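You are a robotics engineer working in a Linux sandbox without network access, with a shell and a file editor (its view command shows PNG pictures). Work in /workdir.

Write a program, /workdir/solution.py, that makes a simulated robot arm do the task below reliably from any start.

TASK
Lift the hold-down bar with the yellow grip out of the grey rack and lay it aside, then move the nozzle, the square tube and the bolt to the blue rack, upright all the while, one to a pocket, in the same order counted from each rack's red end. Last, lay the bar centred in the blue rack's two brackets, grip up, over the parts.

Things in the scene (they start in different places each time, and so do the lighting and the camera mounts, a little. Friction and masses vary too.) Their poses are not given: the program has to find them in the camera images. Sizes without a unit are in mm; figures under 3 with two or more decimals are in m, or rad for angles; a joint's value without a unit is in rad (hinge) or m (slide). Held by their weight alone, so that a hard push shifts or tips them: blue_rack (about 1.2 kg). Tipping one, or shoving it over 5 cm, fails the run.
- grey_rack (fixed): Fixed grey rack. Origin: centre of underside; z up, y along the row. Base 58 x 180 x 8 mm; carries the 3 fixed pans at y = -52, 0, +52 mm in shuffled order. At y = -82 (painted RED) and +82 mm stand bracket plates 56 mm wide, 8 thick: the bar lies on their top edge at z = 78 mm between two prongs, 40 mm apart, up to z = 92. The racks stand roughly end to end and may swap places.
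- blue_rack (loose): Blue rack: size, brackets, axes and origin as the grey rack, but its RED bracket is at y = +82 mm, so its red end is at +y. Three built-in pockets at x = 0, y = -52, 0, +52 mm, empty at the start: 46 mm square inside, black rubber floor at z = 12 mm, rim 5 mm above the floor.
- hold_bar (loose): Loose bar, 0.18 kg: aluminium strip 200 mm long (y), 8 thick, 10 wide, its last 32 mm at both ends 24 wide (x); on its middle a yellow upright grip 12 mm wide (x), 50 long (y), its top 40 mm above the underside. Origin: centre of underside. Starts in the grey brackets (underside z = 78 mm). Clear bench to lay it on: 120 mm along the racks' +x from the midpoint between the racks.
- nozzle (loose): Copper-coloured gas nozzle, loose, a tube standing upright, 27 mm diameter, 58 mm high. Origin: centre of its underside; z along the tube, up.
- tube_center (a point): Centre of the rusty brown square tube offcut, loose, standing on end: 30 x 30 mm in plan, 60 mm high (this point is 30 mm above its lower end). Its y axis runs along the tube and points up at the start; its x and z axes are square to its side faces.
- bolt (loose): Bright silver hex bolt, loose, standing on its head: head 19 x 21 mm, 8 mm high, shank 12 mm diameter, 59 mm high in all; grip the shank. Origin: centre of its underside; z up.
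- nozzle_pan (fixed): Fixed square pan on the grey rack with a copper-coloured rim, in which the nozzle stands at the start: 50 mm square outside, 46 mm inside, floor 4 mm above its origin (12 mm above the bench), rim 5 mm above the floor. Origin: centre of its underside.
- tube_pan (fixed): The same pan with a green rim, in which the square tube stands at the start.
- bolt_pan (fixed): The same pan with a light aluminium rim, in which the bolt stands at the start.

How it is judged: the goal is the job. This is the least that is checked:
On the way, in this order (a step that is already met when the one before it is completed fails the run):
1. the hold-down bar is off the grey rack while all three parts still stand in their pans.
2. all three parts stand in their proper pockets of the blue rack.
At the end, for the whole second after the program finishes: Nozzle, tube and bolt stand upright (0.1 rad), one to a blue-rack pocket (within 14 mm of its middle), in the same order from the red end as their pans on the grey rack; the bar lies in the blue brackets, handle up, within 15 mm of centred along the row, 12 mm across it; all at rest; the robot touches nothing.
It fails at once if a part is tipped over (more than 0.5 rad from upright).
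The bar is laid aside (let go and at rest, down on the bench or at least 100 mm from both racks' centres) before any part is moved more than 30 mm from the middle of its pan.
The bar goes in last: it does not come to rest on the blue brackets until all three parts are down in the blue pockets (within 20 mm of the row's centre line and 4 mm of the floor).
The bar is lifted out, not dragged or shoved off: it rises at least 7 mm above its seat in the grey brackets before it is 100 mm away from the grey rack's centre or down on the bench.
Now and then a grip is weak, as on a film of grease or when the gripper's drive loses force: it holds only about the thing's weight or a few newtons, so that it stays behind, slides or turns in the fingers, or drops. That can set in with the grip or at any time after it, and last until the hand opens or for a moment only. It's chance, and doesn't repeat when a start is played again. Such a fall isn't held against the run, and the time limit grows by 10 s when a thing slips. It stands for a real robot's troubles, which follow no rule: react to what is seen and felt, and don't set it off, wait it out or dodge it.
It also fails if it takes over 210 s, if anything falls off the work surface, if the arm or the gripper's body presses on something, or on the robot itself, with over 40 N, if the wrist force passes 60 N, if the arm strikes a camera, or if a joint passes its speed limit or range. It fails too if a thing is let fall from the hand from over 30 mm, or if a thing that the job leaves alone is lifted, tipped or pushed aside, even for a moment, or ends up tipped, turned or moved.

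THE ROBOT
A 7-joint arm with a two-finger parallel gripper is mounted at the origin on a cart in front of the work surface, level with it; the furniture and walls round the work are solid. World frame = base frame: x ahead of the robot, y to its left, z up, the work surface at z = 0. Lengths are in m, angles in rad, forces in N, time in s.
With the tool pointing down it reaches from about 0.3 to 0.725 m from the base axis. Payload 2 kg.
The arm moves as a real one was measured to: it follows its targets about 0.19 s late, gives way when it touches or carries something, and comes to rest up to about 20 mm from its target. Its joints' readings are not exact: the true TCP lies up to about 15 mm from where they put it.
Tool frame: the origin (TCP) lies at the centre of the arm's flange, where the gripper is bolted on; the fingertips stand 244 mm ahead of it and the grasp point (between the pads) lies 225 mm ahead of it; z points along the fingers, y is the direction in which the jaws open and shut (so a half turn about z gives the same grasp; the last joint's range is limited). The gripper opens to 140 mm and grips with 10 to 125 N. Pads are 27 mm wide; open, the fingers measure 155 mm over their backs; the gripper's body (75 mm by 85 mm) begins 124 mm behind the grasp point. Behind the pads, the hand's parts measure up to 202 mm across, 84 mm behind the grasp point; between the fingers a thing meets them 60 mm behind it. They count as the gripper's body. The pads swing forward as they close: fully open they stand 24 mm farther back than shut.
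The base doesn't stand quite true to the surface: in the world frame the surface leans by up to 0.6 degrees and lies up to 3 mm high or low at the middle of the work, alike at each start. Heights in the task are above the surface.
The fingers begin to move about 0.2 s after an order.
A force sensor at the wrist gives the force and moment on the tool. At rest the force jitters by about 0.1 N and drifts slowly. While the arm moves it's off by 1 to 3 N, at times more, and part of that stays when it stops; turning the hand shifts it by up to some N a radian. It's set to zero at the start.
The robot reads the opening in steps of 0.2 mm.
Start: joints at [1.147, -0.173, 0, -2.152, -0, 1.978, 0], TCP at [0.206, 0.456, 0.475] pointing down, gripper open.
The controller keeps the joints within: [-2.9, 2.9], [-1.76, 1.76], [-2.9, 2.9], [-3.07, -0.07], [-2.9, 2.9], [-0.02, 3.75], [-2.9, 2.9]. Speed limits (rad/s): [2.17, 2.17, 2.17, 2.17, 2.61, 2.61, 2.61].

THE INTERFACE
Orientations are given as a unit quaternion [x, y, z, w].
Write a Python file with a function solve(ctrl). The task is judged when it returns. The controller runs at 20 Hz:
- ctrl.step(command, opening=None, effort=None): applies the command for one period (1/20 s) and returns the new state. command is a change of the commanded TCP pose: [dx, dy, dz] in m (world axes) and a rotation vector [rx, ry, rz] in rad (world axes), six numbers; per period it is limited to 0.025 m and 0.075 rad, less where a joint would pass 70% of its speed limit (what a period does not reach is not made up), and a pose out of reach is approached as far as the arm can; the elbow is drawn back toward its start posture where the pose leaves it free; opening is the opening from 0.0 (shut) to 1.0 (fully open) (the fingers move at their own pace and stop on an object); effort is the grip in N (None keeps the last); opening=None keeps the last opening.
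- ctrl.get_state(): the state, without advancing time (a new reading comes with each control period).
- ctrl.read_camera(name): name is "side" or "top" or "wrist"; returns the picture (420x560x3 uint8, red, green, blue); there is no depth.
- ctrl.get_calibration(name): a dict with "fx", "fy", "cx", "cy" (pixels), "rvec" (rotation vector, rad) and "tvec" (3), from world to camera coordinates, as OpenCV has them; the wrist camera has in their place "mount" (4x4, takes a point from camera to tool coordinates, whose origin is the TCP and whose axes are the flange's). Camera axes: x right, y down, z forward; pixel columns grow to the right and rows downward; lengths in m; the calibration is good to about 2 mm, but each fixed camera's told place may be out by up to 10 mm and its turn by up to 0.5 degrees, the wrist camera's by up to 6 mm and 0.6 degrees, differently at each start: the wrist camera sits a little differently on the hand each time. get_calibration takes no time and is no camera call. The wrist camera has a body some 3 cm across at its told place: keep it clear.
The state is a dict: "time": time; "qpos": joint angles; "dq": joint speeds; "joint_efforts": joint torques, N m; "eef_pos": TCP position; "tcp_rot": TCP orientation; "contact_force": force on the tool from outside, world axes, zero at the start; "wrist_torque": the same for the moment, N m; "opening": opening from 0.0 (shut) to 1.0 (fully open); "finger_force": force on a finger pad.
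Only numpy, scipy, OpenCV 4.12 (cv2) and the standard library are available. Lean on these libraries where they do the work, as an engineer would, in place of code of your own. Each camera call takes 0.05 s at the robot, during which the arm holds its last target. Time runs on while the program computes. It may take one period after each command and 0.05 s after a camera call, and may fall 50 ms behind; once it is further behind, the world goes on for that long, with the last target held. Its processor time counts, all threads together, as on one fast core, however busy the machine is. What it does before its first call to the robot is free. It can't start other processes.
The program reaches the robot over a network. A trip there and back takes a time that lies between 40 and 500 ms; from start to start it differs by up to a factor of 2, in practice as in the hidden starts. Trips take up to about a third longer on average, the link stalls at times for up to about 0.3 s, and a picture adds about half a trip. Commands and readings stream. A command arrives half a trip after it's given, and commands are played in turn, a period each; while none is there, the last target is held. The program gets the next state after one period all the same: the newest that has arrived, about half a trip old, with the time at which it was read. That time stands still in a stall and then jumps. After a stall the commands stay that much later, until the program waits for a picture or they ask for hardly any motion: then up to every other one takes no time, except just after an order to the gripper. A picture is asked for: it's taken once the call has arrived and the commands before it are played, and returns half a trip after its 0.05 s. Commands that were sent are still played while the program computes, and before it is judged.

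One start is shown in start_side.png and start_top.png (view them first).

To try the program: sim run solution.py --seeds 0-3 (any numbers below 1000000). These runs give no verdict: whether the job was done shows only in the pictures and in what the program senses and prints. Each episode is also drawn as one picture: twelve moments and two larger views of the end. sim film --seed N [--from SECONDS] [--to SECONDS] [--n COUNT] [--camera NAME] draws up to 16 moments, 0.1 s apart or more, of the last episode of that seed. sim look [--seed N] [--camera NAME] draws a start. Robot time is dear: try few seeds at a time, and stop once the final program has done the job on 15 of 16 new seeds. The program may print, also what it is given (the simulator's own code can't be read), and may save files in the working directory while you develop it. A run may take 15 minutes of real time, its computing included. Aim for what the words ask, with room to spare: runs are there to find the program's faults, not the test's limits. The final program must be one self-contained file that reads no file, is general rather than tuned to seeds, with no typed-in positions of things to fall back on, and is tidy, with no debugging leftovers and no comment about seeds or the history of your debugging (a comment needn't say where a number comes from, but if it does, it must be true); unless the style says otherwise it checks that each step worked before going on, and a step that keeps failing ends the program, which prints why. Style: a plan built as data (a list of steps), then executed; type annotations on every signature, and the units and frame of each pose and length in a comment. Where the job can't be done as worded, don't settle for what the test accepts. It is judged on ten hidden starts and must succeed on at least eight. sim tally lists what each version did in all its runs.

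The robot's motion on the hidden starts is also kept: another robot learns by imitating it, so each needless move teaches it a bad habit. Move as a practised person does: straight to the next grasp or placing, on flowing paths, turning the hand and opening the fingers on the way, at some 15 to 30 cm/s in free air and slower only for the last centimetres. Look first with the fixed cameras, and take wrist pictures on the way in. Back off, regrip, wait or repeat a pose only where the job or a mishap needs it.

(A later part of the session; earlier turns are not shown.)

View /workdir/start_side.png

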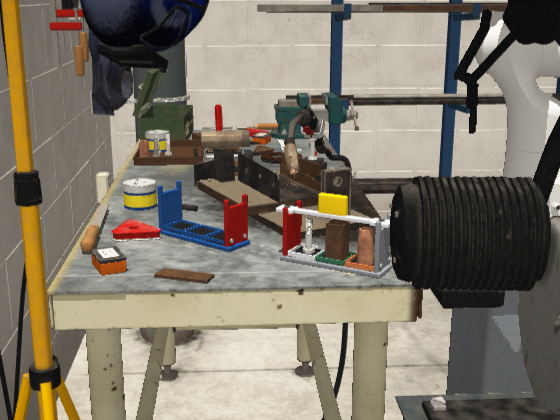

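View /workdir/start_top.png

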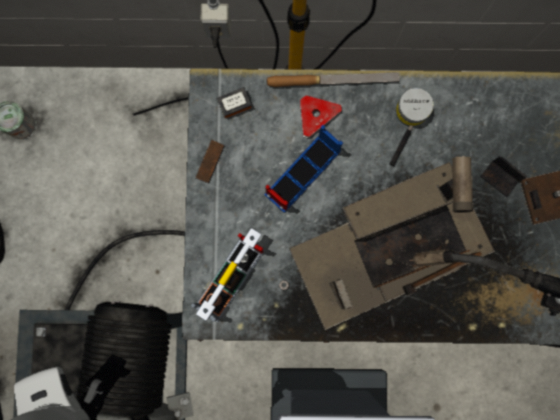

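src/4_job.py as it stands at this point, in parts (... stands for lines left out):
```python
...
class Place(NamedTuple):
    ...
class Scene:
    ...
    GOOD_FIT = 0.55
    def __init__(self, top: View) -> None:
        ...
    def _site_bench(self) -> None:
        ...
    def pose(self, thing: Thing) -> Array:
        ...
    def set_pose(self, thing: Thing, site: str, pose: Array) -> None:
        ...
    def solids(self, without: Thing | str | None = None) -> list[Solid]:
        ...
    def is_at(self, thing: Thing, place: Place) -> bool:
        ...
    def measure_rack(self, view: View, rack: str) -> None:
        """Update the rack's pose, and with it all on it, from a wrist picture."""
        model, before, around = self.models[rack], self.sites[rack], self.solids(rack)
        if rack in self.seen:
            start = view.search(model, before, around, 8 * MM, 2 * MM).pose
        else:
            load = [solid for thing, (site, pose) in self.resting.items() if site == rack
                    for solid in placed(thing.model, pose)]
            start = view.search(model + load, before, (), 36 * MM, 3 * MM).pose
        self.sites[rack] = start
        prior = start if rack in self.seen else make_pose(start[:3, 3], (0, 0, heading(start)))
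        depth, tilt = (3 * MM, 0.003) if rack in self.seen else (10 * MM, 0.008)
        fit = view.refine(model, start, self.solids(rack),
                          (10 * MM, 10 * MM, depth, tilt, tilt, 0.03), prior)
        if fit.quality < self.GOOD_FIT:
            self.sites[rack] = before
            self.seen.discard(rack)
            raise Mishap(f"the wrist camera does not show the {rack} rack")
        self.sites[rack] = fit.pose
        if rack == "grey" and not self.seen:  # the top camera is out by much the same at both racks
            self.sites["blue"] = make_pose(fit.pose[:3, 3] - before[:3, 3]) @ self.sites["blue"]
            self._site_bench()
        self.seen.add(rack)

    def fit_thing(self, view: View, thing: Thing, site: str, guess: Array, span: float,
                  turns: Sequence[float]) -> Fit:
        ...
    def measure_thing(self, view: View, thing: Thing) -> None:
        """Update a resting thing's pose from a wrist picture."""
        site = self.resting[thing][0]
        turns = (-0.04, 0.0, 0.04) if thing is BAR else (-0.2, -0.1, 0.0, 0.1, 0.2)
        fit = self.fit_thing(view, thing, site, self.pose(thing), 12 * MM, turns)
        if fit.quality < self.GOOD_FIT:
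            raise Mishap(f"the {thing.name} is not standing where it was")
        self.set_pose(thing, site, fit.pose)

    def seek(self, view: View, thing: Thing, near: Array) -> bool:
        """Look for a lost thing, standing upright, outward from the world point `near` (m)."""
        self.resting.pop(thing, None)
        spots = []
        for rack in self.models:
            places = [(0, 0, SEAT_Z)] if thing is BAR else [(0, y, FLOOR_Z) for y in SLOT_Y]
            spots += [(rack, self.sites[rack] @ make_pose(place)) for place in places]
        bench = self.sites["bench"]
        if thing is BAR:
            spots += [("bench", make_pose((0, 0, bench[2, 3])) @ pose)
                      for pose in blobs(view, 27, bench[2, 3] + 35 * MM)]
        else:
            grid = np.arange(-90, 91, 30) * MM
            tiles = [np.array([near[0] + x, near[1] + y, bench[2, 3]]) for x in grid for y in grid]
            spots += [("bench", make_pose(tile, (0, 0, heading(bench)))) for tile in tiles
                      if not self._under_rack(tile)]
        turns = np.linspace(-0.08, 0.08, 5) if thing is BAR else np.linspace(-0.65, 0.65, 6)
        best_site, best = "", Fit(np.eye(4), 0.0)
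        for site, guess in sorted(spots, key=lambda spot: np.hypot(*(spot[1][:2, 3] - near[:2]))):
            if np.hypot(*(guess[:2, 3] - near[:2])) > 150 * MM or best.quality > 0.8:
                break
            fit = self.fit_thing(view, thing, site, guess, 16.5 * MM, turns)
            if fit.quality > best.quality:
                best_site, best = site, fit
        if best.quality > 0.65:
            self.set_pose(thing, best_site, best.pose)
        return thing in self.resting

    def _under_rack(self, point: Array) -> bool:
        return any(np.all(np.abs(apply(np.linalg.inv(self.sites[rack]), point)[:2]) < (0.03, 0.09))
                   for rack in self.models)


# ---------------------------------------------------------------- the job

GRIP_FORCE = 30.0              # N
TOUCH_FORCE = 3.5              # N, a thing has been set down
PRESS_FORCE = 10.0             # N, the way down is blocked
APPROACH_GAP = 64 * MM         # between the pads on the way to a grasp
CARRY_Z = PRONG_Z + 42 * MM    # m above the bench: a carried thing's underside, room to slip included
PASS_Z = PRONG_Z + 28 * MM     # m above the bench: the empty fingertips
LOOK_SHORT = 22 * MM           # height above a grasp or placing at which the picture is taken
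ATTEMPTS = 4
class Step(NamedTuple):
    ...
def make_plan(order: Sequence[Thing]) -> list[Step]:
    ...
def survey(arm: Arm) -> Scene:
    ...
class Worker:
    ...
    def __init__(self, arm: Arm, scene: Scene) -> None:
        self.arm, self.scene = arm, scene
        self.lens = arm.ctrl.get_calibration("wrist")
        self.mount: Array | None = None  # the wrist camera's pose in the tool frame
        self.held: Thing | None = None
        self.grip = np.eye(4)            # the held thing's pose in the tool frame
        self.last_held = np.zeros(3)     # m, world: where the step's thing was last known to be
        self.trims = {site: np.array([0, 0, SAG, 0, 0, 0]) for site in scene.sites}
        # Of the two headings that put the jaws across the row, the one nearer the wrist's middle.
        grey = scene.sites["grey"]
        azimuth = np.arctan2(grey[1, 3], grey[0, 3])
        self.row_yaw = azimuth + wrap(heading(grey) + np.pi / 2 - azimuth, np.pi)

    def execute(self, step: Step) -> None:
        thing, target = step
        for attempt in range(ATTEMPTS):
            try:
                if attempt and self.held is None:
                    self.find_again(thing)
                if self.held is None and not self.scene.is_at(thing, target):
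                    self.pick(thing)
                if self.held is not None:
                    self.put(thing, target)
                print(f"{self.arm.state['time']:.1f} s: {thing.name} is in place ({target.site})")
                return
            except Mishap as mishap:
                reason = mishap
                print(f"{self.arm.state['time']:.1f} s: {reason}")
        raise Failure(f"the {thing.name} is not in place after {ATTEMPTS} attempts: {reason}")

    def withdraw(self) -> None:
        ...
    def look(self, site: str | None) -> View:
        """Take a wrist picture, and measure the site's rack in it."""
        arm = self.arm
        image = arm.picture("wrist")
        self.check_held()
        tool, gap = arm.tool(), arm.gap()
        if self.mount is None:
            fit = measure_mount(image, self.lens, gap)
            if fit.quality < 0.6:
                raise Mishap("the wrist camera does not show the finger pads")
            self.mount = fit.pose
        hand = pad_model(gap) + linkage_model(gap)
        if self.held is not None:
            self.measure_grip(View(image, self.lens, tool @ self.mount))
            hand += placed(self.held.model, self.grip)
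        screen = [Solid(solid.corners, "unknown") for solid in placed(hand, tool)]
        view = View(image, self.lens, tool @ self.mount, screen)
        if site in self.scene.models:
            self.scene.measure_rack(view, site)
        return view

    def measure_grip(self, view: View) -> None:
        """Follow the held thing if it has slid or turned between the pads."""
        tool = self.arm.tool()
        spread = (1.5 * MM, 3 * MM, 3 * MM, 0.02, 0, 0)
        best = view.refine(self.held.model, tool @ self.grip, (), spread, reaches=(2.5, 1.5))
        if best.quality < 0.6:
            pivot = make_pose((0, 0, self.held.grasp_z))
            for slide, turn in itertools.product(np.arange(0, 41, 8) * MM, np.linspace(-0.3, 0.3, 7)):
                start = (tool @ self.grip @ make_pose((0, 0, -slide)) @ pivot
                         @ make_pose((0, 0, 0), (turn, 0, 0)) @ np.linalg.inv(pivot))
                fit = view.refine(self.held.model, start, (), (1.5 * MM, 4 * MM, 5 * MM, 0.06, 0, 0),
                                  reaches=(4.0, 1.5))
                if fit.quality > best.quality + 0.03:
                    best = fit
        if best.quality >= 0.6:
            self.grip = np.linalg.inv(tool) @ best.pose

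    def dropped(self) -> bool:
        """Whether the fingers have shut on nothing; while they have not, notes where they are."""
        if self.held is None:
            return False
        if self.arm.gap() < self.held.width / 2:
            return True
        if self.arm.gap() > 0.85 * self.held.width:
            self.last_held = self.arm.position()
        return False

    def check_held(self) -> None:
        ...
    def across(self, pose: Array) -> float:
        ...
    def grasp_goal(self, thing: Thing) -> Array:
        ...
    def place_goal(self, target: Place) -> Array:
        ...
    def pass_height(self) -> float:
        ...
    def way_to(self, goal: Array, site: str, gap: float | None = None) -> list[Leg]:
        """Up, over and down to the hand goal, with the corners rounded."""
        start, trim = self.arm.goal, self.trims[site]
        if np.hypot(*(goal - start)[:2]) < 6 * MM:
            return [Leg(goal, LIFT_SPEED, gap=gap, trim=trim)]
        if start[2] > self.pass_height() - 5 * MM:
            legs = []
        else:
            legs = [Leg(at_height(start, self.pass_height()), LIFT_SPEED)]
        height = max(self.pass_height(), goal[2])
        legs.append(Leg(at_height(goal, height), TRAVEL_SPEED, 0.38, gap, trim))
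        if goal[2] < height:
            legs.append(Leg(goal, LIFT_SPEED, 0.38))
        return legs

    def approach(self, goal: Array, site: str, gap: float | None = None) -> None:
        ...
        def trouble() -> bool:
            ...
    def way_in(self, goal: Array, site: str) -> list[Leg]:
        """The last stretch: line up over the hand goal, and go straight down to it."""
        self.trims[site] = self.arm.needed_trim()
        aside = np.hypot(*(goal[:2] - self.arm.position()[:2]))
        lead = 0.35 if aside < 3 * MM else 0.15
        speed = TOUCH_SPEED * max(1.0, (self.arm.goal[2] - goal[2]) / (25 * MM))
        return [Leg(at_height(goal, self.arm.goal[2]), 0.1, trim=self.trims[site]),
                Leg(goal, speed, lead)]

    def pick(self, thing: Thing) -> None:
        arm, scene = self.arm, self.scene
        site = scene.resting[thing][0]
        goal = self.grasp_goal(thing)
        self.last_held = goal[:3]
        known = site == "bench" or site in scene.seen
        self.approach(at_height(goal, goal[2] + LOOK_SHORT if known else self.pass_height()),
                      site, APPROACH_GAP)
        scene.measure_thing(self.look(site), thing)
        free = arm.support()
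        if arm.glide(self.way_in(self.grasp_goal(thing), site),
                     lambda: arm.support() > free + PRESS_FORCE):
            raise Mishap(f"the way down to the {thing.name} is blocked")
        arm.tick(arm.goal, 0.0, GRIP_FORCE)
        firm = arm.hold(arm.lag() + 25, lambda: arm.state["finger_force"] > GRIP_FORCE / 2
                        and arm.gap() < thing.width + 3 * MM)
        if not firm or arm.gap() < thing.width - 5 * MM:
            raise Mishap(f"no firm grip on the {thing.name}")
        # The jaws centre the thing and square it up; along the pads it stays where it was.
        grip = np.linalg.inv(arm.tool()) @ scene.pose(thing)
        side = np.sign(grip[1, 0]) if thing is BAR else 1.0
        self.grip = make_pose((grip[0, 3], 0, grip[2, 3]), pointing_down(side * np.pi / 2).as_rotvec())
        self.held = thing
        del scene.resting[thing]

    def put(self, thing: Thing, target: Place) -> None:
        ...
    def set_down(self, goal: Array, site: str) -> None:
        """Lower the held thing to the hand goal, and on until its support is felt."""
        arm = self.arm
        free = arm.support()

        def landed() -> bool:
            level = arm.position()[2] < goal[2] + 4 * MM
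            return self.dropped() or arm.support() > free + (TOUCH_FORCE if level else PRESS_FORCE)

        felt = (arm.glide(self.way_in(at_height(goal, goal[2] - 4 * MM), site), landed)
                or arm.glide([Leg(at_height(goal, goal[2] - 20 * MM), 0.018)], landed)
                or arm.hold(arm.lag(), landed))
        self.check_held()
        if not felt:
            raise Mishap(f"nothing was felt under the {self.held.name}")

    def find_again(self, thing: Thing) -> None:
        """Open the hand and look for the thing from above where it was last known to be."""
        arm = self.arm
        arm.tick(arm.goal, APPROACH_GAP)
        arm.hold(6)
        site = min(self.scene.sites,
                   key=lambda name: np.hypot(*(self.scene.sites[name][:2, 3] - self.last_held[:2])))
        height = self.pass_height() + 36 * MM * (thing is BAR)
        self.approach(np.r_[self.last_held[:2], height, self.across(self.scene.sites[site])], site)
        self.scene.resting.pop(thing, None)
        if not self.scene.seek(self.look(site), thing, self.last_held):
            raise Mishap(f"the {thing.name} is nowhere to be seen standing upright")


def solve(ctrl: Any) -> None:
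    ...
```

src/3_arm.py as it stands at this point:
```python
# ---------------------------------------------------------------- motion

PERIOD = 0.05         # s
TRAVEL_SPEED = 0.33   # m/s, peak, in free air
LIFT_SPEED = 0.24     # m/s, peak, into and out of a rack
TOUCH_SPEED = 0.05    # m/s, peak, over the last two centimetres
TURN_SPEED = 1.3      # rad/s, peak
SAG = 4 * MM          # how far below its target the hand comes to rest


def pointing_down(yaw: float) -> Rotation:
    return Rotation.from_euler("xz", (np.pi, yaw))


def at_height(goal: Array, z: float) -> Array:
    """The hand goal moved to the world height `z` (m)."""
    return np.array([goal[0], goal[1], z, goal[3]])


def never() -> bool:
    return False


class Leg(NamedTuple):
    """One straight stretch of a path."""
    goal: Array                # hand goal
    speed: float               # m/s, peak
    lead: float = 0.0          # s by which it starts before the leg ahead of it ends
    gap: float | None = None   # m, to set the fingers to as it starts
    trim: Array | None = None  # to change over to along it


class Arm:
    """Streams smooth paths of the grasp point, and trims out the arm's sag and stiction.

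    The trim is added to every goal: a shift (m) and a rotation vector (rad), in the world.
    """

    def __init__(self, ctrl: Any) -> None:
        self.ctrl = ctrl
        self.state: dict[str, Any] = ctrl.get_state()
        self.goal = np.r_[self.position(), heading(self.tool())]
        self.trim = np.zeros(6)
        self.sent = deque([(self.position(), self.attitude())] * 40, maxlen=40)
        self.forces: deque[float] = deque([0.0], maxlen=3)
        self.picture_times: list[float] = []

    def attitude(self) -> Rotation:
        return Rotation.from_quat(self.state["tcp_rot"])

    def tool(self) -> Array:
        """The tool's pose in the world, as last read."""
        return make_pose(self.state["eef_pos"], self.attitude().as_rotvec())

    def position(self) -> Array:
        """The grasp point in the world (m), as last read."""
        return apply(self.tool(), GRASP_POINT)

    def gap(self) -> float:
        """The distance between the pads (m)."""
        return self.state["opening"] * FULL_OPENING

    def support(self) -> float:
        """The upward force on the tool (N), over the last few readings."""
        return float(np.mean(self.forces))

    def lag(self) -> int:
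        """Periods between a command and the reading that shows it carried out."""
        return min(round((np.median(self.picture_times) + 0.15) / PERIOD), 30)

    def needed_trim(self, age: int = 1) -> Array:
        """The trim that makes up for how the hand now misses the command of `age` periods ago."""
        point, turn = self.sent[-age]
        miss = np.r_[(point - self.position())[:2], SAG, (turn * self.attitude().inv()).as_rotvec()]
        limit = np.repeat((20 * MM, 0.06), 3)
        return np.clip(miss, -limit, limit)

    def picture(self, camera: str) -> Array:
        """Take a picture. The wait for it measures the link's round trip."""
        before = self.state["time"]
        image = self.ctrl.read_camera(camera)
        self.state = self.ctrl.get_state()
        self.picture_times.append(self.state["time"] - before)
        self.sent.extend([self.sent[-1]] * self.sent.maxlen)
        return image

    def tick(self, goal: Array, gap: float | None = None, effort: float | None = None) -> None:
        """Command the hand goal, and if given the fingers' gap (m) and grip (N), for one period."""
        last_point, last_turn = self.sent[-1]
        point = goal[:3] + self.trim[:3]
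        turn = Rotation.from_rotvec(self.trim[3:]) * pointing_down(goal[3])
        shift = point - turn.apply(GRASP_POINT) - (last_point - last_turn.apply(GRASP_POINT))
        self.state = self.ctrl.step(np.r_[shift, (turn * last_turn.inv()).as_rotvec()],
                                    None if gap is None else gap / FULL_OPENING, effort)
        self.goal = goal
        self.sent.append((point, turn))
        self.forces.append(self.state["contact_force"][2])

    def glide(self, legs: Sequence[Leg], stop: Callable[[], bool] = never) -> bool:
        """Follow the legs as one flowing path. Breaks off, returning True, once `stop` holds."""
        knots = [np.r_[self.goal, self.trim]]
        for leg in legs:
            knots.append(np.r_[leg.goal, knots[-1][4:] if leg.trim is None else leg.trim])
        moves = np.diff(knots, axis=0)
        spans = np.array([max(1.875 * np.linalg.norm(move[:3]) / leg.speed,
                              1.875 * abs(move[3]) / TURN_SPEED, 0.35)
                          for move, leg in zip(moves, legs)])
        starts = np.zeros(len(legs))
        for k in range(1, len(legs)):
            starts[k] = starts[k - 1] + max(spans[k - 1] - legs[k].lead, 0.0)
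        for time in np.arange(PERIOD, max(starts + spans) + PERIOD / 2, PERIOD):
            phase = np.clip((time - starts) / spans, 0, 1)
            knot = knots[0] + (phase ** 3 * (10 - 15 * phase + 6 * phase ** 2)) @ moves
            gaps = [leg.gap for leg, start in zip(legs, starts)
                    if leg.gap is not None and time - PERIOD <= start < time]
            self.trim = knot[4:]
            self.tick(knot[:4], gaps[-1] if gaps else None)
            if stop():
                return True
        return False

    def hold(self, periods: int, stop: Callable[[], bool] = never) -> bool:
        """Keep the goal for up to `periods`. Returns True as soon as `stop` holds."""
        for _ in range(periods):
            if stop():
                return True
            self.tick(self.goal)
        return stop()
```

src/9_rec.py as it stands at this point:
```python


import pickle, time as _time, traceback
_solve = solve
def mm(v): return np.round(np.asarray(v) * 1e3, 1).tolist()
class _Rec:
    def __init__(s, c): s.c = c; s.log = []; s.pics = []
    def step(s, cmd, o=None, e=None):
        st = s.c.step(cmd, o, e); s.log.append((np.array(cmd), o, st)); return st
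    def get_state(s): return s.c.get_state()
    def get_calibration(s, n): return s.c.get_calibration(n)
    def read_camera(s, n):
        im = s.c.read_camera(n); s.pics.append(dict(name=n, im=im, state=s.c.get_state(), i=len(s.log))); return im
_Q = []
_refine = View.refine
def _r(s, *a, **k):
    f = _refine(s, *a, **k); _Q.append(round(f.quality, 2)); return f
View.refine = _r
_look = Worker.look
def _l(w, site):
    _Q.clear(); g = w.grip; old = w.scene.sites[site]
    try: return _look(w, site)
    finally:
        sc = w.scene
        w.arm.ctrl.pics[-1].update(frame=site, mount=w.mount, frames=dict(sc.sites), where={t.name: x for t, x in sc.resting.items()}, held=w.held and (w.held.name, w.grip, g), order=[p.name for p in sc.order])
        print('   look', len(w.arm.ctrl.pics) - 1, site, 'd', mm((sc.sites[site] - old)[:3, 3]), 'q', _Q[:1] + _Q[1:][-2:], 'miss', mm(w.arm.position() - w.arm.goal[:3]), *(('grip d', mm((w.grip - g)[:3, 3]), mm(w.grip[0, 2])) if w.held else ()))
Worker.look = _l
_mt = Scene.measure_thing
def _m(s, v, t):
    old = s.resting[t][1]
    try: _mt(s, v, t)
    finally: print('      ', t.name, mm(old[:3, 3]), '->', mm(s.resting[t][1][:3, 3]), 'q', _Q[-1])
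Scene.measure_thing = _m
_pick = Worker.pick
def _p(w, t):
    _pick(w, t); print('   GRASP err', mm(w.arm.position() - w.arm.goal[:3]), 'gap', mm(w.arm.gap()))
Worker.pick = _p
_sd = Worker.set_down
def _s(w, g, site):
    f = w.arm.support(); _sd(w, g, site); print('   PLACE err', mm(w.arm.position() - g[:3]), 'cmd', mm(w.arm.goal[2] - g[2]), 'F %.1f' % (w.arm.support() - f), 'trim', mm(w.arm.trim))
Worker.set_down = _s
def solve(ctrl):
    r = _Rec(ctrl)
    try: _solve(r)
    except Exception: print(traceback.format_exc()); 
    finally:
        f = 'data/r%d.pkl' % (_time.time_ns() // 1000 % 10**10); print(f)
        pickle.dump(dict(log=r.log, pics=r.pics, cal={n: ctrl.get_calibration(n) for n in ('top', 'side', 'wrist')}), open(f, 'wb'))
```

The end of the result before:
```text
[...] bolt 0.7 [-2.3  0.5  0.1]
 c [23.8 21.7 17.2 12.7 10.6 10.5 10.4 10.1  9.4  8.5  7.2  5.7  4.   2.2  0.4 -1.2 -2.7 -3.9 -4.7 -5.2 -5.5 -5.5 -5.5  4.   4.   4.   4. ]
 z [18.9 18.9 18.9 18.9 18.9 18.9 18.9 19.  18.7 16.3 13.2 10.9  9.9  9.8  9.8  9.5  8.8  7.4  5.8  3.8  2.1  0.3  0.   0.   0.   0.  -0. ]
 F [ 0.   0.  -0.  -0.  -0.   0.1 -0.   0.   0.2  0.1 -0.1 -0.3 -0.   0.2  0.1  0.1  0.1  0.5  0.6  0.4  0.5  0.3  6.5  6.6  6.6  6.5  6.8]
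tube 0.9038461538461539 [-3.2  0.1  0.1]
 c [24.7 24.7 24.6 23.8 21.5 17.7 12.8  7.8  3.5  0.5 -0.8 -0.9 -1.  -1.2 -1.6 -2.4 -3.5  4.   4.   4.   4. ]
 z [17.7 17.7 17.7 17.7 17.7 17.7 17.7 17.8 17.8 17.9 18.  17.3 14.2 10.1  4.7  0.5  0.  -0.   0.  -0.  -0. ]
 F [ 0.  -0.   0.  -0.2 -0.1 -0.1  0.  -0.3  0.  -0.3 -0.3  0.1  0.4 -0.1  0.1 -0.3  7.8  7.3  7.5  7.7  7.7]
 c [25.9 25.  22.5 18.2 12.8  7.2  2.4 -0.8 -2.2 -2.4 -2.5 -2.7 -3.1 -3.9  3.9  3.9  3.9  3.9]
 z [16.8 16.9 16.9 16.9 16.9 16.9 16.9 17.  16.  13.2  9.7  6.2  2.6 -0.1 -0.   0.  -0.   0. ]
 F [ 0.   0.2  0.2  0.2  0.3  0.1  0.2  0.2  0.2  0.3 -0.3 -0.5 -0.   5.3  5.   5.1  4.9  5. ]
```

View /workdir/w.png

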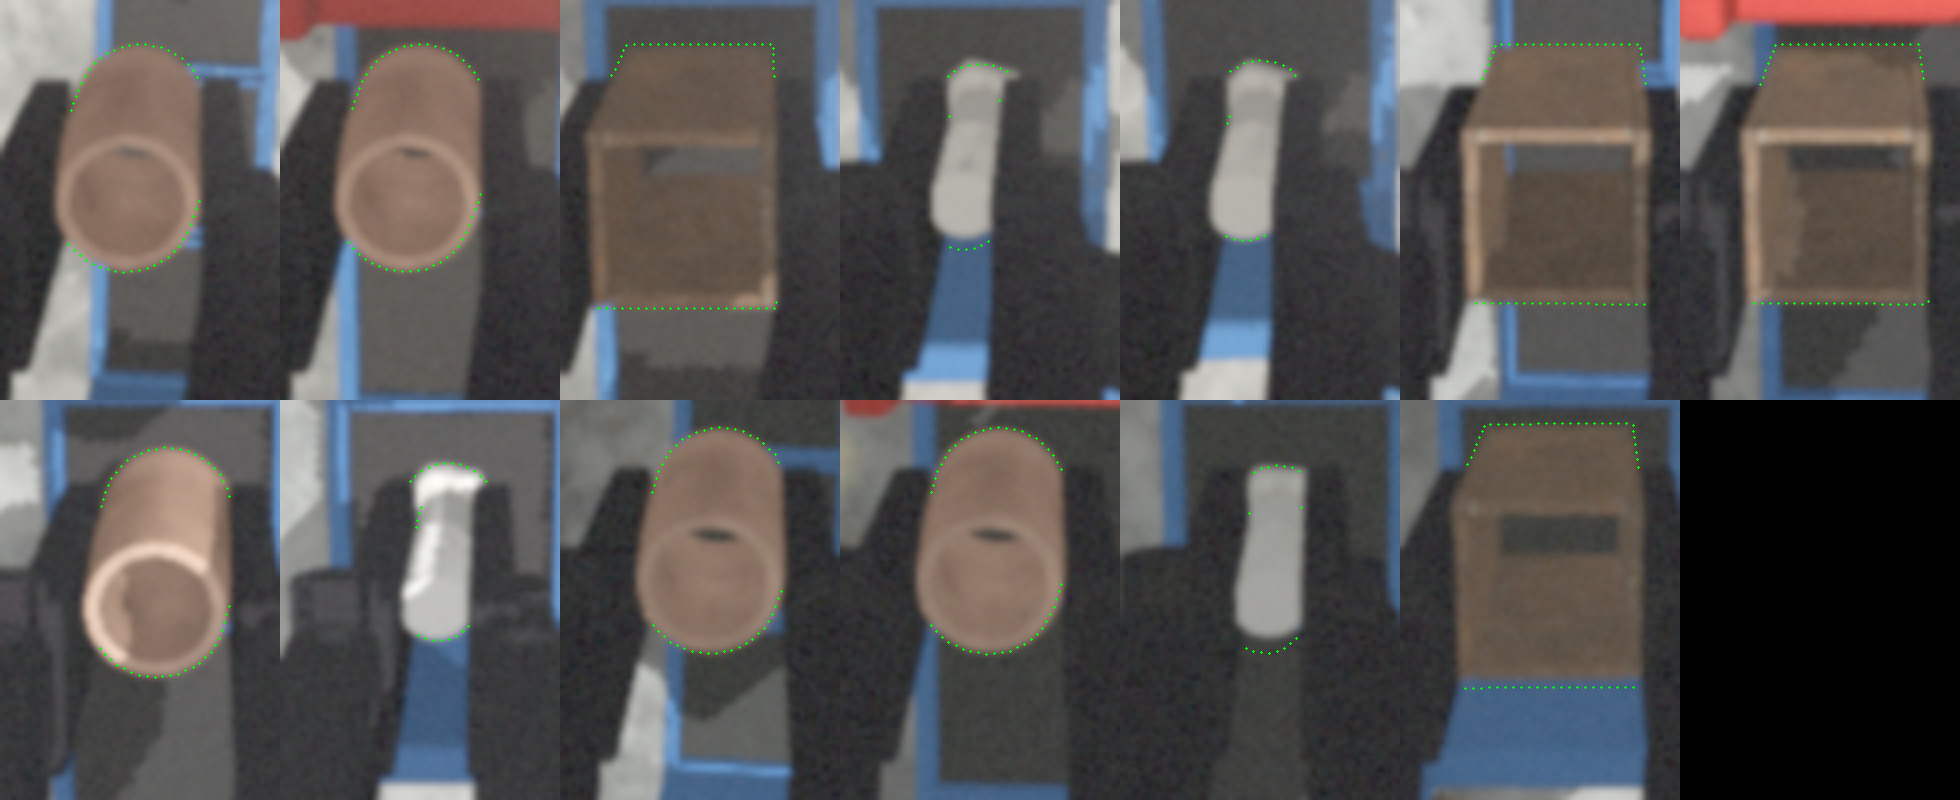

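```bash
cd /workdir; python3 - <<'E'
def sub(s,a,b):
    assert a in s,a
    return s.replace(a,b)
s=open('src/4_job.py').read()
s=sub(s,"self.measure_grip(View(image, self.lens, tool @ self.mount))","self.measure_grip(View(image, self.lens, tool @ self.mount, placed(pad_model(gap), tool)))")
a=s.index("        tool = self.arm.tool()\n        spread"); b=s.index("    def dropped")
s=s[:a]+'''        tool, model = self.arm.tool(), self.held.model
        best = view.refine(model, tool @ self.grip, (), (1.5 * MM, 3 * MM, 1.5 * MM, 0.015, 0, 0),
                           reaches=(5.0, 2.5, 1.5))
        if best.quality < 0.7:
            pivot, needed = make_pose((0, 0, self.held.grasp_z)), max(best.quality + 0.15, 0.7)
            for turn, slide in itertools.product((0, -0.12, 0.12, -0.25, 0.25), range(0, 41, 8)):
                start = (tool @ self.grip @ pivot @ make_pose((0, 0, -slide * MM), (turn, 0, 0))
                         @ np.linalg.inv(pivot))
                fit = view.refine(model, start, (), (1.5 * MM, 3 * MM, 4 * MM, 0.04, 0, 0),
                                  reaches=(4.0, 1.5))
                if fit.quality > needed:
                    best, needed = fit, fit.quality + 0.08
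        if best.quality >= 0.7:
            self.grip = np.linalg.inv(tool) @ best.pose

'''+s[b:]
s=sub(s,"TOUCH_FORCE = 3.5 ","TOUCH_FORCE = 2.5 ")
s=sub(s,'''                or arm.glide([Leg(at_height(goal, goal[2] - 20 * MM), 0.018)], landed)
''','''                or arm.hold(arm.lag(), landed)
                or arm.glide([Leg(at_height(goal, goal[2] - 30 * MM), 0.025)], landed)
''')
s=sub(s,'''        self.trims[site] = self.arm.needed_trim()
''','''        trim = self.arm.better_trim()
        self.trims[site] = trim + SAG
''')
s=sub(s,"0.1, trim=self.trims[site]),\n                Leg(goal, speed, lead)]","0.1, trim=trim), Leg(goal, speed, lead)]")
s=sub(s,"{site: np.array([0, 0, SAG, 0, 0, 0]) for site in scene.sites}","dict.fromkeys(scene.sites, SAG)  # learnt at each site")
s=sub(s,'''        if np.hypot(*(goal - start)[:2]) < 6 * MM:
''','''        if np.hypot(*(goal - start)[:2]) < 15 * MM and start[2] < goal[2] + 20 * MM:
''')
s=sub(s,'''                if attempt and self.held is None:
''','''                if self.held is None and thing not in self.scene.resting:
''')
s=sub(s,'''        if fit.quality < self.GOOD_FIT:
            raise Mishap(f"the {thing.name} is not''','''        if fit.quality < self.GOOD_FIT:
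            del self.resting[thing]
            raise Mishap(f"the {thing.name} is not''')
s=sub(s,"        self.resting.pop(thing, None)\n        spots","        spots")
s=sub(s,"        self.scene.resting.pop(thing, None)\n","")
s=sub(s,'''            raise Mishap(f"no firm grip''','''            arm.tick(arm.goal, APPROACH_GAP)
            arm.hold(8)
            raise Mishap(f"no firm grip''')
open('src/4_job.py','w').write(s)
s=open('src/3_arm.py').read()
s=sub(s,"SAG = 4 * MM          # how far below its target the hand comes to rest","SAG = np.array([0, 0, 4 * MM, 0, 0, 0])  # the trim against running low at the end of a fast descent")
a=s.index("    def needed_trim"); b=s.index("    def picture")
s=s[:a]+'''    def better_trim(self) -> Array:
        """The level and turning trim against the miss of the hand, now at rest.

        Only part of the miss is made up, since the joints' stiction eases once they move again.
        """
        point, turn = self.sent[-1]
        miss = np.r_[point - self.position(), (turn * self.attitude().inv()).as_rotvec()]
        limit = np.array([20 * MM, 20 * MM, 0.0, 0.06, 0.06, 0.06])
        return np.clip(self.trim + 0.75 * (miss - self.trim), -limit, limit)

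'''+s[b:]
s=sub(s,"TRAVEL_SPEED = 0.33","TRAVEL_SPEED = 0.35"); s=sub(s,"LIFT_SPEED = 0.24","LIFT_SPEED = 0.26")
s=sub(s,"self.sent = deque([(self.position(), self.attitude())] * 40, maxlen=40)","self.sent = (self.position(), self.attitude())  # the last command: grasp point and attitude")
s=sub(s,"        self.sent.extend([self.sent[-1]] * self.sent.maxlen)\n","")
s=s.replace("self.sent[-1]","self.sent").replace("self.sent.append((point, turn))","self.sent = (point, turn)")
open('src/3_arm.py','w').write(s)
s=open('src/9_rec.py').read()
s=sub(s,"mm(s.resting[t][1][:3, 3])","t in s.resting and mm(s.resting[t][1][:3, 3])")
open('src/9_rec.py','w').write(s)
E
cat src/[1-49]_*.py > dev.py; sim run dev.py --seeds 4-9 > log1.txt; grep -v "^ *look.*grey\|^ *look.*q \[\]" log1.txt | cut -c1-170
```

```text
seed 4: ran (50.76 s, 0.38 s of it while the program computed)
  peaks (forces smoothed over 0.04 s; joint_speed as a share of its limit): {'wrist_N': 9.19, 'joint_speed': 0.57}
  printed:
           bar [0.0, 0.0, 78.0] -> [-3.2, 8.0, 78.0] q 0.81
       GRASP err [4.8, -0.2, -1.4] gap 10.9
       look 2 bench d [0.0, 0.0, 0.0] q [0.78] miss [-3.3, -6.2, -6.8] grip d [-2.4, 0.1, 2.9] 8.9
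       PLACE err [0.8, -0.5, -1.5] cmd -4.0 F 5.0 trim [2.5, 4.6, 0.0, 23.9, -5.7, 8.4]
           bar [0.2, -1.1, 0.0] -> [0.4, -0.8, -5.0] q 0.92
    10.4 s: bar is in place (bench)
           bolt [0.0, -52.0, 12.0] -> [-0.2, -51.9, 12.0] q 0.8
       GRASP err [1.7, -1.4, 0.1] gap 10.7
       look 5 blue d [1.8, -2.4, -0.8] q [0.95, 0.95] miss [0.1, -5.3, -3.1] grip d [-0.4, 0.4, -0.4] 11.1
       look 6 blue d [-0.1, -0.3, -1.1] q [0.77, 0.95] miss [-2.5, -4.8, -4.6] grip d [-0.6, 0.5, 0.7] -12.7
       PLACE err [-0.8, -0.8, 2.7] cmd -4.0 F 9.1 trim [1.9, 3.6, 0.0, 20.6, -9.1, 7.4]
       look 7 blue d [-1.9, 0.2, 1.6] q [0.93] miss [-0.6, 0.1, -0.0]
           bolt [-1.2, 51.8, 12.0] -> [0.7, 50.0, 12.0] q 1.0
    19.9 s: bolt is in place (blue)
           nozzle [0.0, 0.0, 12.0] -> [0.9, -1.8, 12.0] q 0.9
       GRASP err [1.4, 0.2, 0.1] gap 24.6
       look 9 blue d [0.9, -0.9, 1.7] q [1.0, 0.93] miss [-1.0, -0.8, -4.6] grip d [-1.9, 0.0, -0.7] 8.9
       PLACE err [-0.3, 1.6, -0.9] cmd -4.0 F 2.7 trim [2.7, 4.2, 0.0, 24.7, -12.4, 11.6]
       look 10 blue d [-1.6, 1.4, 0.1] q [0.91] miss [-0.2, 3.4, -0.3]
           nozzle [1.2, 1.4, 12.0] -> [2.0, -0.1, 12.0] q 1.0
    29.2 s: nozzle is in place (blue)
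           tube [0.0, 52.0, 12.0] -> [-1.4, 52.8, 12.0] q 0.98
       GRASP err [1.4, 0.4, 0.1] gap 29.4
       look 12 blue d [1.5, -1.1, 0.2] q [0.98, 0.94] miss [-0.9, 0.3, -7.0] grip d [-2.1, 0.1, -0.2] 1.2
       PLACE err [-0.5, 3.5, -2.5] cmd -4.0 F 2.9 trim [3.3, 4.0, 0.0, 24.6, -15.3, 13.3]
       look 13 blue d [-1.7, 0.5, -1.0] q [0.9] miss [0.5, 5.1, -0.3]
           tube [2.7, -48.9, 12.0] -> [5.1, -45.0, 12.0] q 0.69
    39.5 s: tube is in place (blue)
           bar [0.4, -0.8, -5.0] -> [1.3, -2.3, -7.3] q 0.91
       GRASP err [2.6, 1.9, 0.3] gap 11.2
       look 15 blue d [1.2, 2.2, -1.1] q [0.72, 0.94] miss [3.3, -2.1, -5.0] grip d [-0.7, 0.2, -4.5] 8.7
       PLACE err [-2.5, 0.9, -3.6] cmd -4.0 F 2.5 trim [0.8, 5.6, 0.0, 22.6, -16.8, 12.9]
       look 16 blue d [-0.5, -3.0, 3.5] q [0.93] miss [-1.3, 2.8, 0.3]
           bar [-0.9, 2.5, 78.0] -> [2.5, 3.1, 78.0] q 0.82
    48.5 s: bar is in place (blue)
    data/r5640101885.pkl
seed 5: ran (53.44 s, 0.33 s of it while the program computed)
  peaks (forces smoothed over 0.04 s; joint_speed as a share of its limit): {'wrist_N': 10.97, 'joint_speed': 0.51}
  printed:
           bar [0.0, 0.0, 78.0] -> [-3.5, -2.7, 78.0] q 0.94
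       GRASP err [-1.0, -1.1, -2.4] gap 10.9
       look 2 bench d [0.0, 0.0, 0.0] q [0.71] miss [-5.0, 1.6, -6.3] grip d [-1.0, 0.1, 2.6] -38.7
       PLACE err [-0.9, 0.7, -1.4] cmd -4.0 F 3.1 trim [3.7, -1.2, 0.0, -1.2, -15.2, -12.1]
           bar [-0.1, 1.2, 0.0] -> [-0.8, 1.7, -6.0] q 0.91
    10.9 s: bar is in place (bench)
           tube [0.0, -52.0, 12.0] -> [-2.6, -50.4, 12.0] q 0.97
       GRASP err [0.0, 0.3, -0.3] gap 29.4
       look 5 blue d [0.8, 0.9, -4.8] q [0.98, 0.98] miss [-0.6, -0.3, -2.4] grip d [-0.0, -0.1, 1.2] -21.7
       look 6 blue d [-0.7, 3.9, -0.2] q [1.0, 0.93] miss [-5.9, -2.6, -3.8] grip d [0.1, -0.2, -0.0] -20.8
       PLACE err [-0.2, -0.5, 3.9] cmd -4.0 F 6.4 trim [4.4, 2.0, 0.0, 1.4, -19.9, -11.3]
       look 7 blue d [-1.2, -0.2, 1.7] q [0.93] miss [0.7, -0.6, 0.0]
           tube [-0.5, 51.8, 12.0] -> [-0.3, 50.0, 12.0] q 0.8
    22.2 s: tube is in place (blue)
           bolt [0.0, 0.0, 12.0] -> [1.7, -5.3, 12.0] q 1.0
       GRASP err [-1.5, 2.1, -1.4] gap 10.7
       look 9 blue d [0.7, 0.5, 2.1] q [0.9, 0.92] miss [-0.9, 0.1, -2.5] grip d [-0.5, 0.2, 0.8] -29.0
       PLACE err [0.8, 0.4, -2.8] cmd -4.0 F 2.8 trim [5.1, 1.9, 0.0, -0.1, -23.3, -14.1]
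       look 10 blue d [-1.3, -0.4, -1.8] q [0.93] miss [1.6, -0.0, -0.1]
           bolt [0.9, -0.3, 12.0] -> [2.1, -2.1, 12.0] q 1.0
    32.2 s: bolt is in place (blue)
           nozzle [0.0, 52.0, 12.0] -> [2.1, 48.8, 12.0] q 0.98
       GRASP err [-0.7, 1.0, -1.3] gap 24.6
       look 12 blue d [2.2, -0.4, 0.9] q [1.0, 0.92] miss [-0.7, 1.9, -2.6] grip d [-0.8, 0.1, -0.5] 3.9
       PLACE err [1.2, -0.2, -0.3] cmd -4.0 F 4.2 trim [5.7, 0.5, 0.0, -1.9, -23.4, -15.1]
       look 13 blue d [-1.6, -0.0, 2.0] q [0.92] miss [1.8, -0.5, 0.1]
           nozzle [0.8, -53.0, 12.0] -> [2.2, -54.2, 12.0] q 1.0
    41.0 s: nozzle is in place (blue)
           bar [-0.8, 1.7, -6.0] -> [4.8, -0.8, -8.0] q 0.88
       GRASP err [-2.0, -2.3, -0.1] gap 11.2
       look 15 blue d [1.3, -1.1, -3.5] q [0.75, 0.96] miss [3.6, 1.2, -5.3] grip d [-2.3, 0.2, -2.8] 9.7
       PLACE err [0.6, -4.1, -3.1] cmd -17.6 F 2.9 trim [3.0, -0.4, 0.0, 8.2, -24.9, -20.2]
       look 16 blue d [-0.8, 0.4, 2.2] q [0.91] miss [2.4, -3.8, -0.3]
           bar [-2.3, -3.7, 78.0] -> [0.3, -5.7, 78.0] q 0.73
    51.2 s: bar is in place (blue)
    data/r5642564121.pkl
seed 6: ran (49.33 s, 0.41 s of it while the program computed)
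  peaks (forces smoothed over 0.04 s; joint_speed as a share of its limit): {'wrist_N': 10.88, 'joint_speed': 0.56}
  printed:
           bar [0.0, 0.0, 78.0] -> [-1.2, 1.5, 78.0] q 0.99
       GRASP err [3.4, -0.7, -0.9] gap 10.9
       look 2 bench d [0.0, 0.0, 0.0] q [0.79] miss [-3.1, -6.1, -7.5] grip d [-2.3, -0.1, 1.9] -19.4
       PLACE err [1.1, -0.3, -0.1] cmd -4.0 F 2.7 trim [2.3, 4.6, 0.0, 24.3, -5.6, 8.7]
           bar [0.5, -1.3, 0.0] -> [0.3, -0.8, -6.6] q 0.92
    10.0 s: bar is in place (bench)
           tube [0.0, -52.0, 12.0] -> [-2.8, -50.0, 12.0] q 0.95
       GRASP err [1.8, -0.7, 0.2] gap 29.4
       look 5 blue d [-2.4, -4.5, -1.3] q [1.0, 0.96] miss [-0.1, -5.0, -4.1] grip d [0.0, -0.0, 1.7] -11.7
       look 6 blue d [0.7, 1.0, -2.2] q [1.0, 0.92] miss [-2.7, -5.0, -5.9] grip d [0.1, 0.1, 0.5] -9.4
       PLACE err [-0.7, -1.0, 3.7] cmd -4.0 F 3.9 trim [2.0, 3.8, 0.0, 20.0, -9.7, -0.1]
       look 7 blue d [-1.9, 0.6, 3.0] q [0.88] miss [-0.5, 0.3, -0.1]
           tube [-1.3, 51.7, 12.0] -> [-0.4, 49.1, 12.0] q 0.96
    19.5 s: tube is in place (blue)
           nozzle [0.0, 0.0, 12.0] -> [-2.1, 0.3, 12.0] q 0.98
       GRASP err [1.5, 0.1, 0.3] gap 24.4
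       look 9 blue d [0.4, -0.8, 1.2] q [1.0, 0.91] miss [-0.8, -0.6, -4.9] grip d [-2.0, 0.2, -0.6] 8.2
       PLACE err [-0.4, 1.7, 0.4] cmd -4.0 F 3.6 trim [2.6, 4.2, 0.0, 25.1, -12.0, 9.6]
       look 10 blue d [-1.4, 1.1, 0.8] q [0.89] miss [-0.2, 3.4, -0.1]
           nozzle [1.3, 1.5, 12.0] -> [2.2, -0.1, 12.0] q 0.97
    28.5 s: nozzle is in place (blue)
           bolt [0.0, 52.0, 12.0] -> [0.1, 50.9, 12.0] q 0.82
       GRASP err [1.6, 0.6, 0.4] gap 10.5
       look 12 blue d [1.5, -0.9, -1.3] q [0.89, 0.92] miss [-0.1, 0.6, -5.4] grip d [-0.4, 0.3, 0.7] -22.3
       PLACE err [-0.1, 3.4, -0.8] cmd -4.0 F 3.6 trim [2.7, 3.8, 0.0, 24.1, -13.3, 13.2]
       look 13 blue d [-1.5, 0.0, -0.4] q [0.92] miss [-0.0, 4.9, -0.5]
           bolt [3.0, -49.4, 12.0] -> [4.4, -50.3, 12.0] q 0.9
    38.5 s: bolt is in place (blue)
           bar [0.3, -0.8, -6.6] -> [0.8, -2.3, -7.3] q 0.93
       GRASP err [0.8, 0.6, -0.8] gap 11.2
       look 15 blue d [-0.1, 3.3, -2.8] q [0.84, 0.97] miss [-0.2, -3.6, -3.4] grip d [-0.5, 0.3, -4.4] 7.4
       PLACE err [0.5, 1.6, -0.8] cmd -4.0 F 2.6 trim [2.8, 6.5, 0.0, 22.6, -16.0, 13.2]
       look 16 blue d [0.6, -3.9, 3.9] q [0.94] miss [0.9, 3.5, -0.1]
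           bar [1.8, 0.6, 78.0] -> [5.0, 3.4, 78.0] q 0.84
    47.2 s: bar is in place (blue)
    data/r5638977237.pkl
seed 7: ran (51.6 s, 0.42 s of it while the program computed)
  peaks (forces smoothed over 0.04 s; joint_speed as a share of its limit): {'wrist_N': 11.22, 'joint_speed': 0.53}
  printed:
           bar [0.0, 0.0, 78.0] -> [0.3, -4.4, 78.0] q 0.85
       GRASP err [-1.2, 0.6, -2.6] gap 10.9
       look 2 bench d [0.0, 0.0, 0.0] q [0.71] miss [-5.4, 1.4, -7.8] grip d [-0.2, -0.1, 3.6] -23.2
       PLACE err [-1.3, -0.0, -3.0] cmd -4.0 F 10.4 trim [4.0, -1.1, 0.0, -0.5, -15.9, -9.4]
           bar [-0.7, 1.3, 0.0] -> [-1.1, 1.6, -4.8] q 0.87
    10.7 s: bar is in place (bench)
           nozzle [0.0, -52.0, 12.0] -> [0.4, -54.5, 12.0] q 0.96
       GRASP err [1.7, 0.8, -1.1] gap 24.4
       look 5 blue d [4.1, 4.2, -2.5] q [1.0, 0.99] miss [1.5, -2.1, -0.5] grip d [-0.4, -0.2, 0.3] -10.3
       look 6 blue d [-1.3, 3.2, -0.9] q [1.0, 0.94] miss [-5.0, -2.0, -2.0] grip d [-0.3, 0.2, -0.5] -4.1
       PLACE err [0.3, -0.4, 4.0] cmd -4.0 F 4.1 trim [3.8, 1.5, 0.0, -0.1, -17.7, -11.1]
       look 7 blue d [-1.2, -0.7, 1.3] q [0.93] miss [0.6, -0.5, 0.3]
           nozzle [-0.1, 51.4, 12.0] -> [1.1, 49.7, 12.0] q 0.88
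    22.1 s: nozzle is in place (blue)
           bolt [0.0, 0.0, 12.0] -> [-0.2, -2.3, 12.0] q 0.96
       GRASP err [-0.1, 2.5, -1.6] gap 10.7
       look 9 blue d [1.1, 0.4, 0.4] q [1.0, 0.96] miss [-1.4, -0.2, -2.4] grip d [-0.5, 0.3, 0.9] -26.2
       PLACE err [0.7, 0.4, -0.6] cmd -4.0 F 5.8 trim [4.8, 1.6, 0.0, -1.2, -22.1, -13.8]
       look 10 blue d [-1.4, -0.4, 0.7] q [0.94] miss [1.4, 0.1, 0.1]
           bolt [0.7, -0.5, 12.0] -> [2.5, -2.1, 12.0] q 0.98
    32.1 s: bolt is in place (blue)
           tube [0.0, 52.0, 12.0] -> [-0.7, 52.4, 12.0] q 1.0
       GRASP err [1.8, 1.2, -1.2] gap 29.4
       look 12 blue d [1.9, -0.3, -1.0] q [1.0, 0.92] miss [-1.1, 1.8, -3.4] grip d [-2.5, -0.1, 1.9] -28.9
       PLACE err [1.2, -0.3, 0.8] cmd -4.0 F 4.9 trim [5.6, 0.3, 0.0, -2.1, -23.0, -12.5]
       look 13 blue d [-1.5, -0.4, 0.6] q [0.92] miss [1.9, -0.4, 0.2]
           tube [0.5, -53.4, 12.0] -> [1.9, -55.0, 12.0] q 1.0
    40.6 s: tube is in place (blue)
           bar [-1.1, 1.6, -4.8] -> [4.6, -1.7, -6.6] q 0.92
       GRASP err [-2.4, -4.7, -0.9] gap 11.2
       look 15 blue d [5.4, -2.8, -2.9] q [0.73, 0.98] miss [3.7, -0.2, -6.6] grip d [-2.9, 0.2, -4.1] -0.8
       PLACE err [-1.4, -0.8, -0.2] cmd -4.0 F 3.8 trim [2.8, 0.4, 0.0, 9.1, -25.1, -16.9]
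       look 16 blue d [0.1, 0.4, 2.9] q [0.97] miss [-0.3, -1.5, 0.1]
           bar [-1.1, 0.6, 78.0] -> [-1.7, 0.3, 78.0] q 0.88
    49.4 s: bar is in place (blue)
    data/r5642825107.pkl
seed 8: ran (49.91 s, 0.38 s of it while the program computed)
  peaks (forces smoothed over 0.04 s; joint_speed as a share of its limit): {'wrist_N': 11.48, 'joint_speed': 0.55}
  printed:
           bar [0.0, 0.0, 78.0] -> [-5.2, -1.3, 78.0] q 0.97
       GRASP err [2.6, -0.4, -1.1] gap 10.9
       look 2 bench d [0.0, 0.0, 0.0] q [0.85] miss [-3.0, -6.0, -7.4] grip d [-1.9, -0.1, 1.9] -19.8
       PLACE err [0.7, -0.2, -0.2] cmd -4.0 F 6.2 trim [2.2, 4.5, 0.0, 23.4, -5.1, 8.2]
           bar [0.2, -0.9, 0.0] -> [0.1, -0.9, -3.3] q 0.89
    9.8 s: bar is in place (bench)
           tube [0.0, -52.0, 12.0] -> [-1.3, -53.0, 12.0] q 0.96
       GRASP err [1.1, 0.6, 0.3] gap 29.4
       look 5 blue d [-0.7, -4.1, -3.8] q [0.96, 0.94] miss [-0.9, -5.0, -4.4] grip d [0.0, -0.2, 0.4] -1.2
       look 6 blue d [-0.4, -0.3, -0.4] q [1.0, 0.87] miss [-3.3, -4.9, -6.7] grip d [0.9, 0.3, 0.5] -11.2
       PLACE err [-0.6, -0.8, 2.8] cmd -4.0 F 4.0 trim [2.5, 3.6, 0.0, 20.3, -10.9, 4.0]
       look 7 blue d [-2.0, 0.9, 2.6] q [0.9] miss [-0.1, 0.7, -0.1]
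           tube [-1.1, 51.8, 12.0] -> [-0.3, 50.3, 12.0] q 0.98
    19.4 s: tube is in place (blue)
           nozzle [0.0, 0.0, 12.0] -> [-1.3, -1.1, 12.0] q 0.93
       GRASP err [1.2, 0.1, 0.1] gap 24.6
       look 9 blue d [0.9, -0.5, 1.3] q [1.0, 0.93] miss [-0.2, -0.6, -4.6] grip d [-2.2, 0.2, -0.6] 7.9
       PLACE err [-0.2, 2.1, 1.7] cmd -4.0 F 4.6 trim [2.7, 4.1, 0.0, 24.3, -12.5, 10.6]
       look 10 blue d [-1.9, 1.0, -0.3] q [0.95] miss [-0.3, 4.4, -0.2]
           nozzle [1.8, 1.6, 12.0] -> [3.0, -0.5, 12.0] q 0.87
    28.7 s: nozzle is in place (blue)
           bolt [0.0, 52.0, 12.0] -> [0.2, 49.3, 12.0] q 0.85
       GRASP err [1.5, 0.6, 0.4] gap 10.7
       look 12 blue d [2.0, -0.4, 1.0] q [1.0, 0.92] miss [-0.0, 0.6, -5.3] grip d [-0.1, 0.9, 0.7] -22.2
       PLACE err [-0.2, 3.7, -2.3] cmd -4.0 F 2.9 trim [2.7, 3.6, 0.0, 23.3, -13.7, 13.2]
       look 13 blue d [-1.6, -0.2, -0.7] q [0.92] miss [0.1, 4.7, -0.5]
           bolt [3.2, -49.1, 12.0] -> [5.1, -51.0, 12.0] q 0.92
    38.9 s: bolt is in place (blue)
           bar [0.1, -0.9, -3.3] -> [0.4, -2.4, -4.9] q 0.9
       GRASP err [0.2, 0.3, -1.1] gap 11.2
       look 15 blue d [1.1, 1.8, -2.3] q [0.76, 0.96] miss [-0.5, -2.4, -3.6] grip d [-0.4, 0.2, -1.2] -5.6
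       PLACE err [0.4, 2.1, -1.8] cmd -4.0 F 2.9 trim [3.1, 5.4, 0.0, 22.8, -16.0, 12.6]
       look 16 blue d [-0.9, -2.4, 3.0] q [0.93] miss [1.0, 3.6, -0.0]
           bar [2.1, 1.0, 78.0] -> [5.0, 1.8, 78.0] q 0.84
    47.8 s: bar is in place (blue)
    data/r5726290348.pkl
seed 9: ran (37.19 s, 3.18 s of it while the program computed)
  peaks (forces smoothed over 0.04 s; joint_speed as a share of its limit): {'wrist_N': 18.69, 'joint_speed': 0.45}
  printed:
           bar [0.0, 0.0, 78.0] -> [-3.3, -6.2, 78.0] q 0.97
       GRASP err [-1.4, 1.5, -3.2] gap 10.9
       look 2 bench d [0.0, 0.0, 0.0] q [0.73] miss [-4.7, 1.8, -6.5] grip d [1.0, -0.3, 3.1] -37.1
       PLACE err [-1.2, 0.2, -2.3] cmd -4.0 F 3.6 trim [3.5, -1.3, 0.0, -1.5, -14.8, -11.0]
           bar [-0.3, 1.3, 0.0] -> [-1.2, 2.2, -7.3] q 0.89
    11.5 s: bar is in place (bench)
           tube [0.0, -52.0, 12.0] -> [-0.0, -52.0, 12.0] q 0.94
       GRASP err [-1.2, -0.6, -1.8] gap 29.4
       look 5 blue d [2.3, 0.3, -7.2] q [0.94, 0.98] miss [1.0, -2.6, -1.7] grip d [-3.2, -0.2, 2.2] -25.5
       look 6 blue d [0.2, 2.9, -0.6] q [0.6, 0.46, 0.89] miss [-5.6, -1.8, -3.1] grip d [-8.1, -0.2, 5.6] 188.6
       PLACE err [1.0, 0.4, 5.9] cmd -23.5 F 10.7 trim [4.2, 1.4, 0.0, -0.8, -18.4, -11.1]
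       look 7 blue d [-2.6, -1.0, 4.2] q [0.91] miss [1.1, -0.1, -4.1]
           tube [1.3, 50.9, 12.0] -> [4.5, 62.7, 12.0] q 0.74
    25.0 s: the tube came to rest off the middle of its place
       look 8 blue d [0.9, 0.7, -2.8] q [0.89] miss [0.5, -1.2, -2.2]
           tube [4.5, 62.7, 12.0] -> False q 0.47
    26.7 s: the tube is not standing where it was
       look 9 blue d [-0.7, -2.1, 4.0] q [0.92] miss [8.1, 3.3, -2.1]
           tube [-154.7, 131.7, 0.1] -> False q 0.38
    31.7 s: the tube is not standing where it was
       look 11 blue d [-0.2, 0.1, 1.6] q [0.87] miss [6.4, 6.7, -1.9]
       look 12 blue d [5.8, 3.2, -3.3] q [0.82] miss [-1.5, -0.2, -7.1]
           tube [-7.8, -45.4, 12.0] -> False q 0.53
    35.6 s: the tube is not standing where it was
    Stopped: the tube is not in place after 4 attempts: the tube is not standing where it was
    data/r5705098763.pkl
seed 4 drawn, picture: /workdir/pics/film_26_4.png
seed 5 drawn, picture: /workdir/pics/film_26_5.png
seed 6 drawn, picture: /workdir/pics/film_26_6.png
seed 7 drawn, picture: /workdir/pics/film_26_7.png
seed 8 drawn, picture: /workdir/pics/film_26_8.png
seed 9 drawn, picture: /workdir/pics/film_26_9.png
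6 run
```

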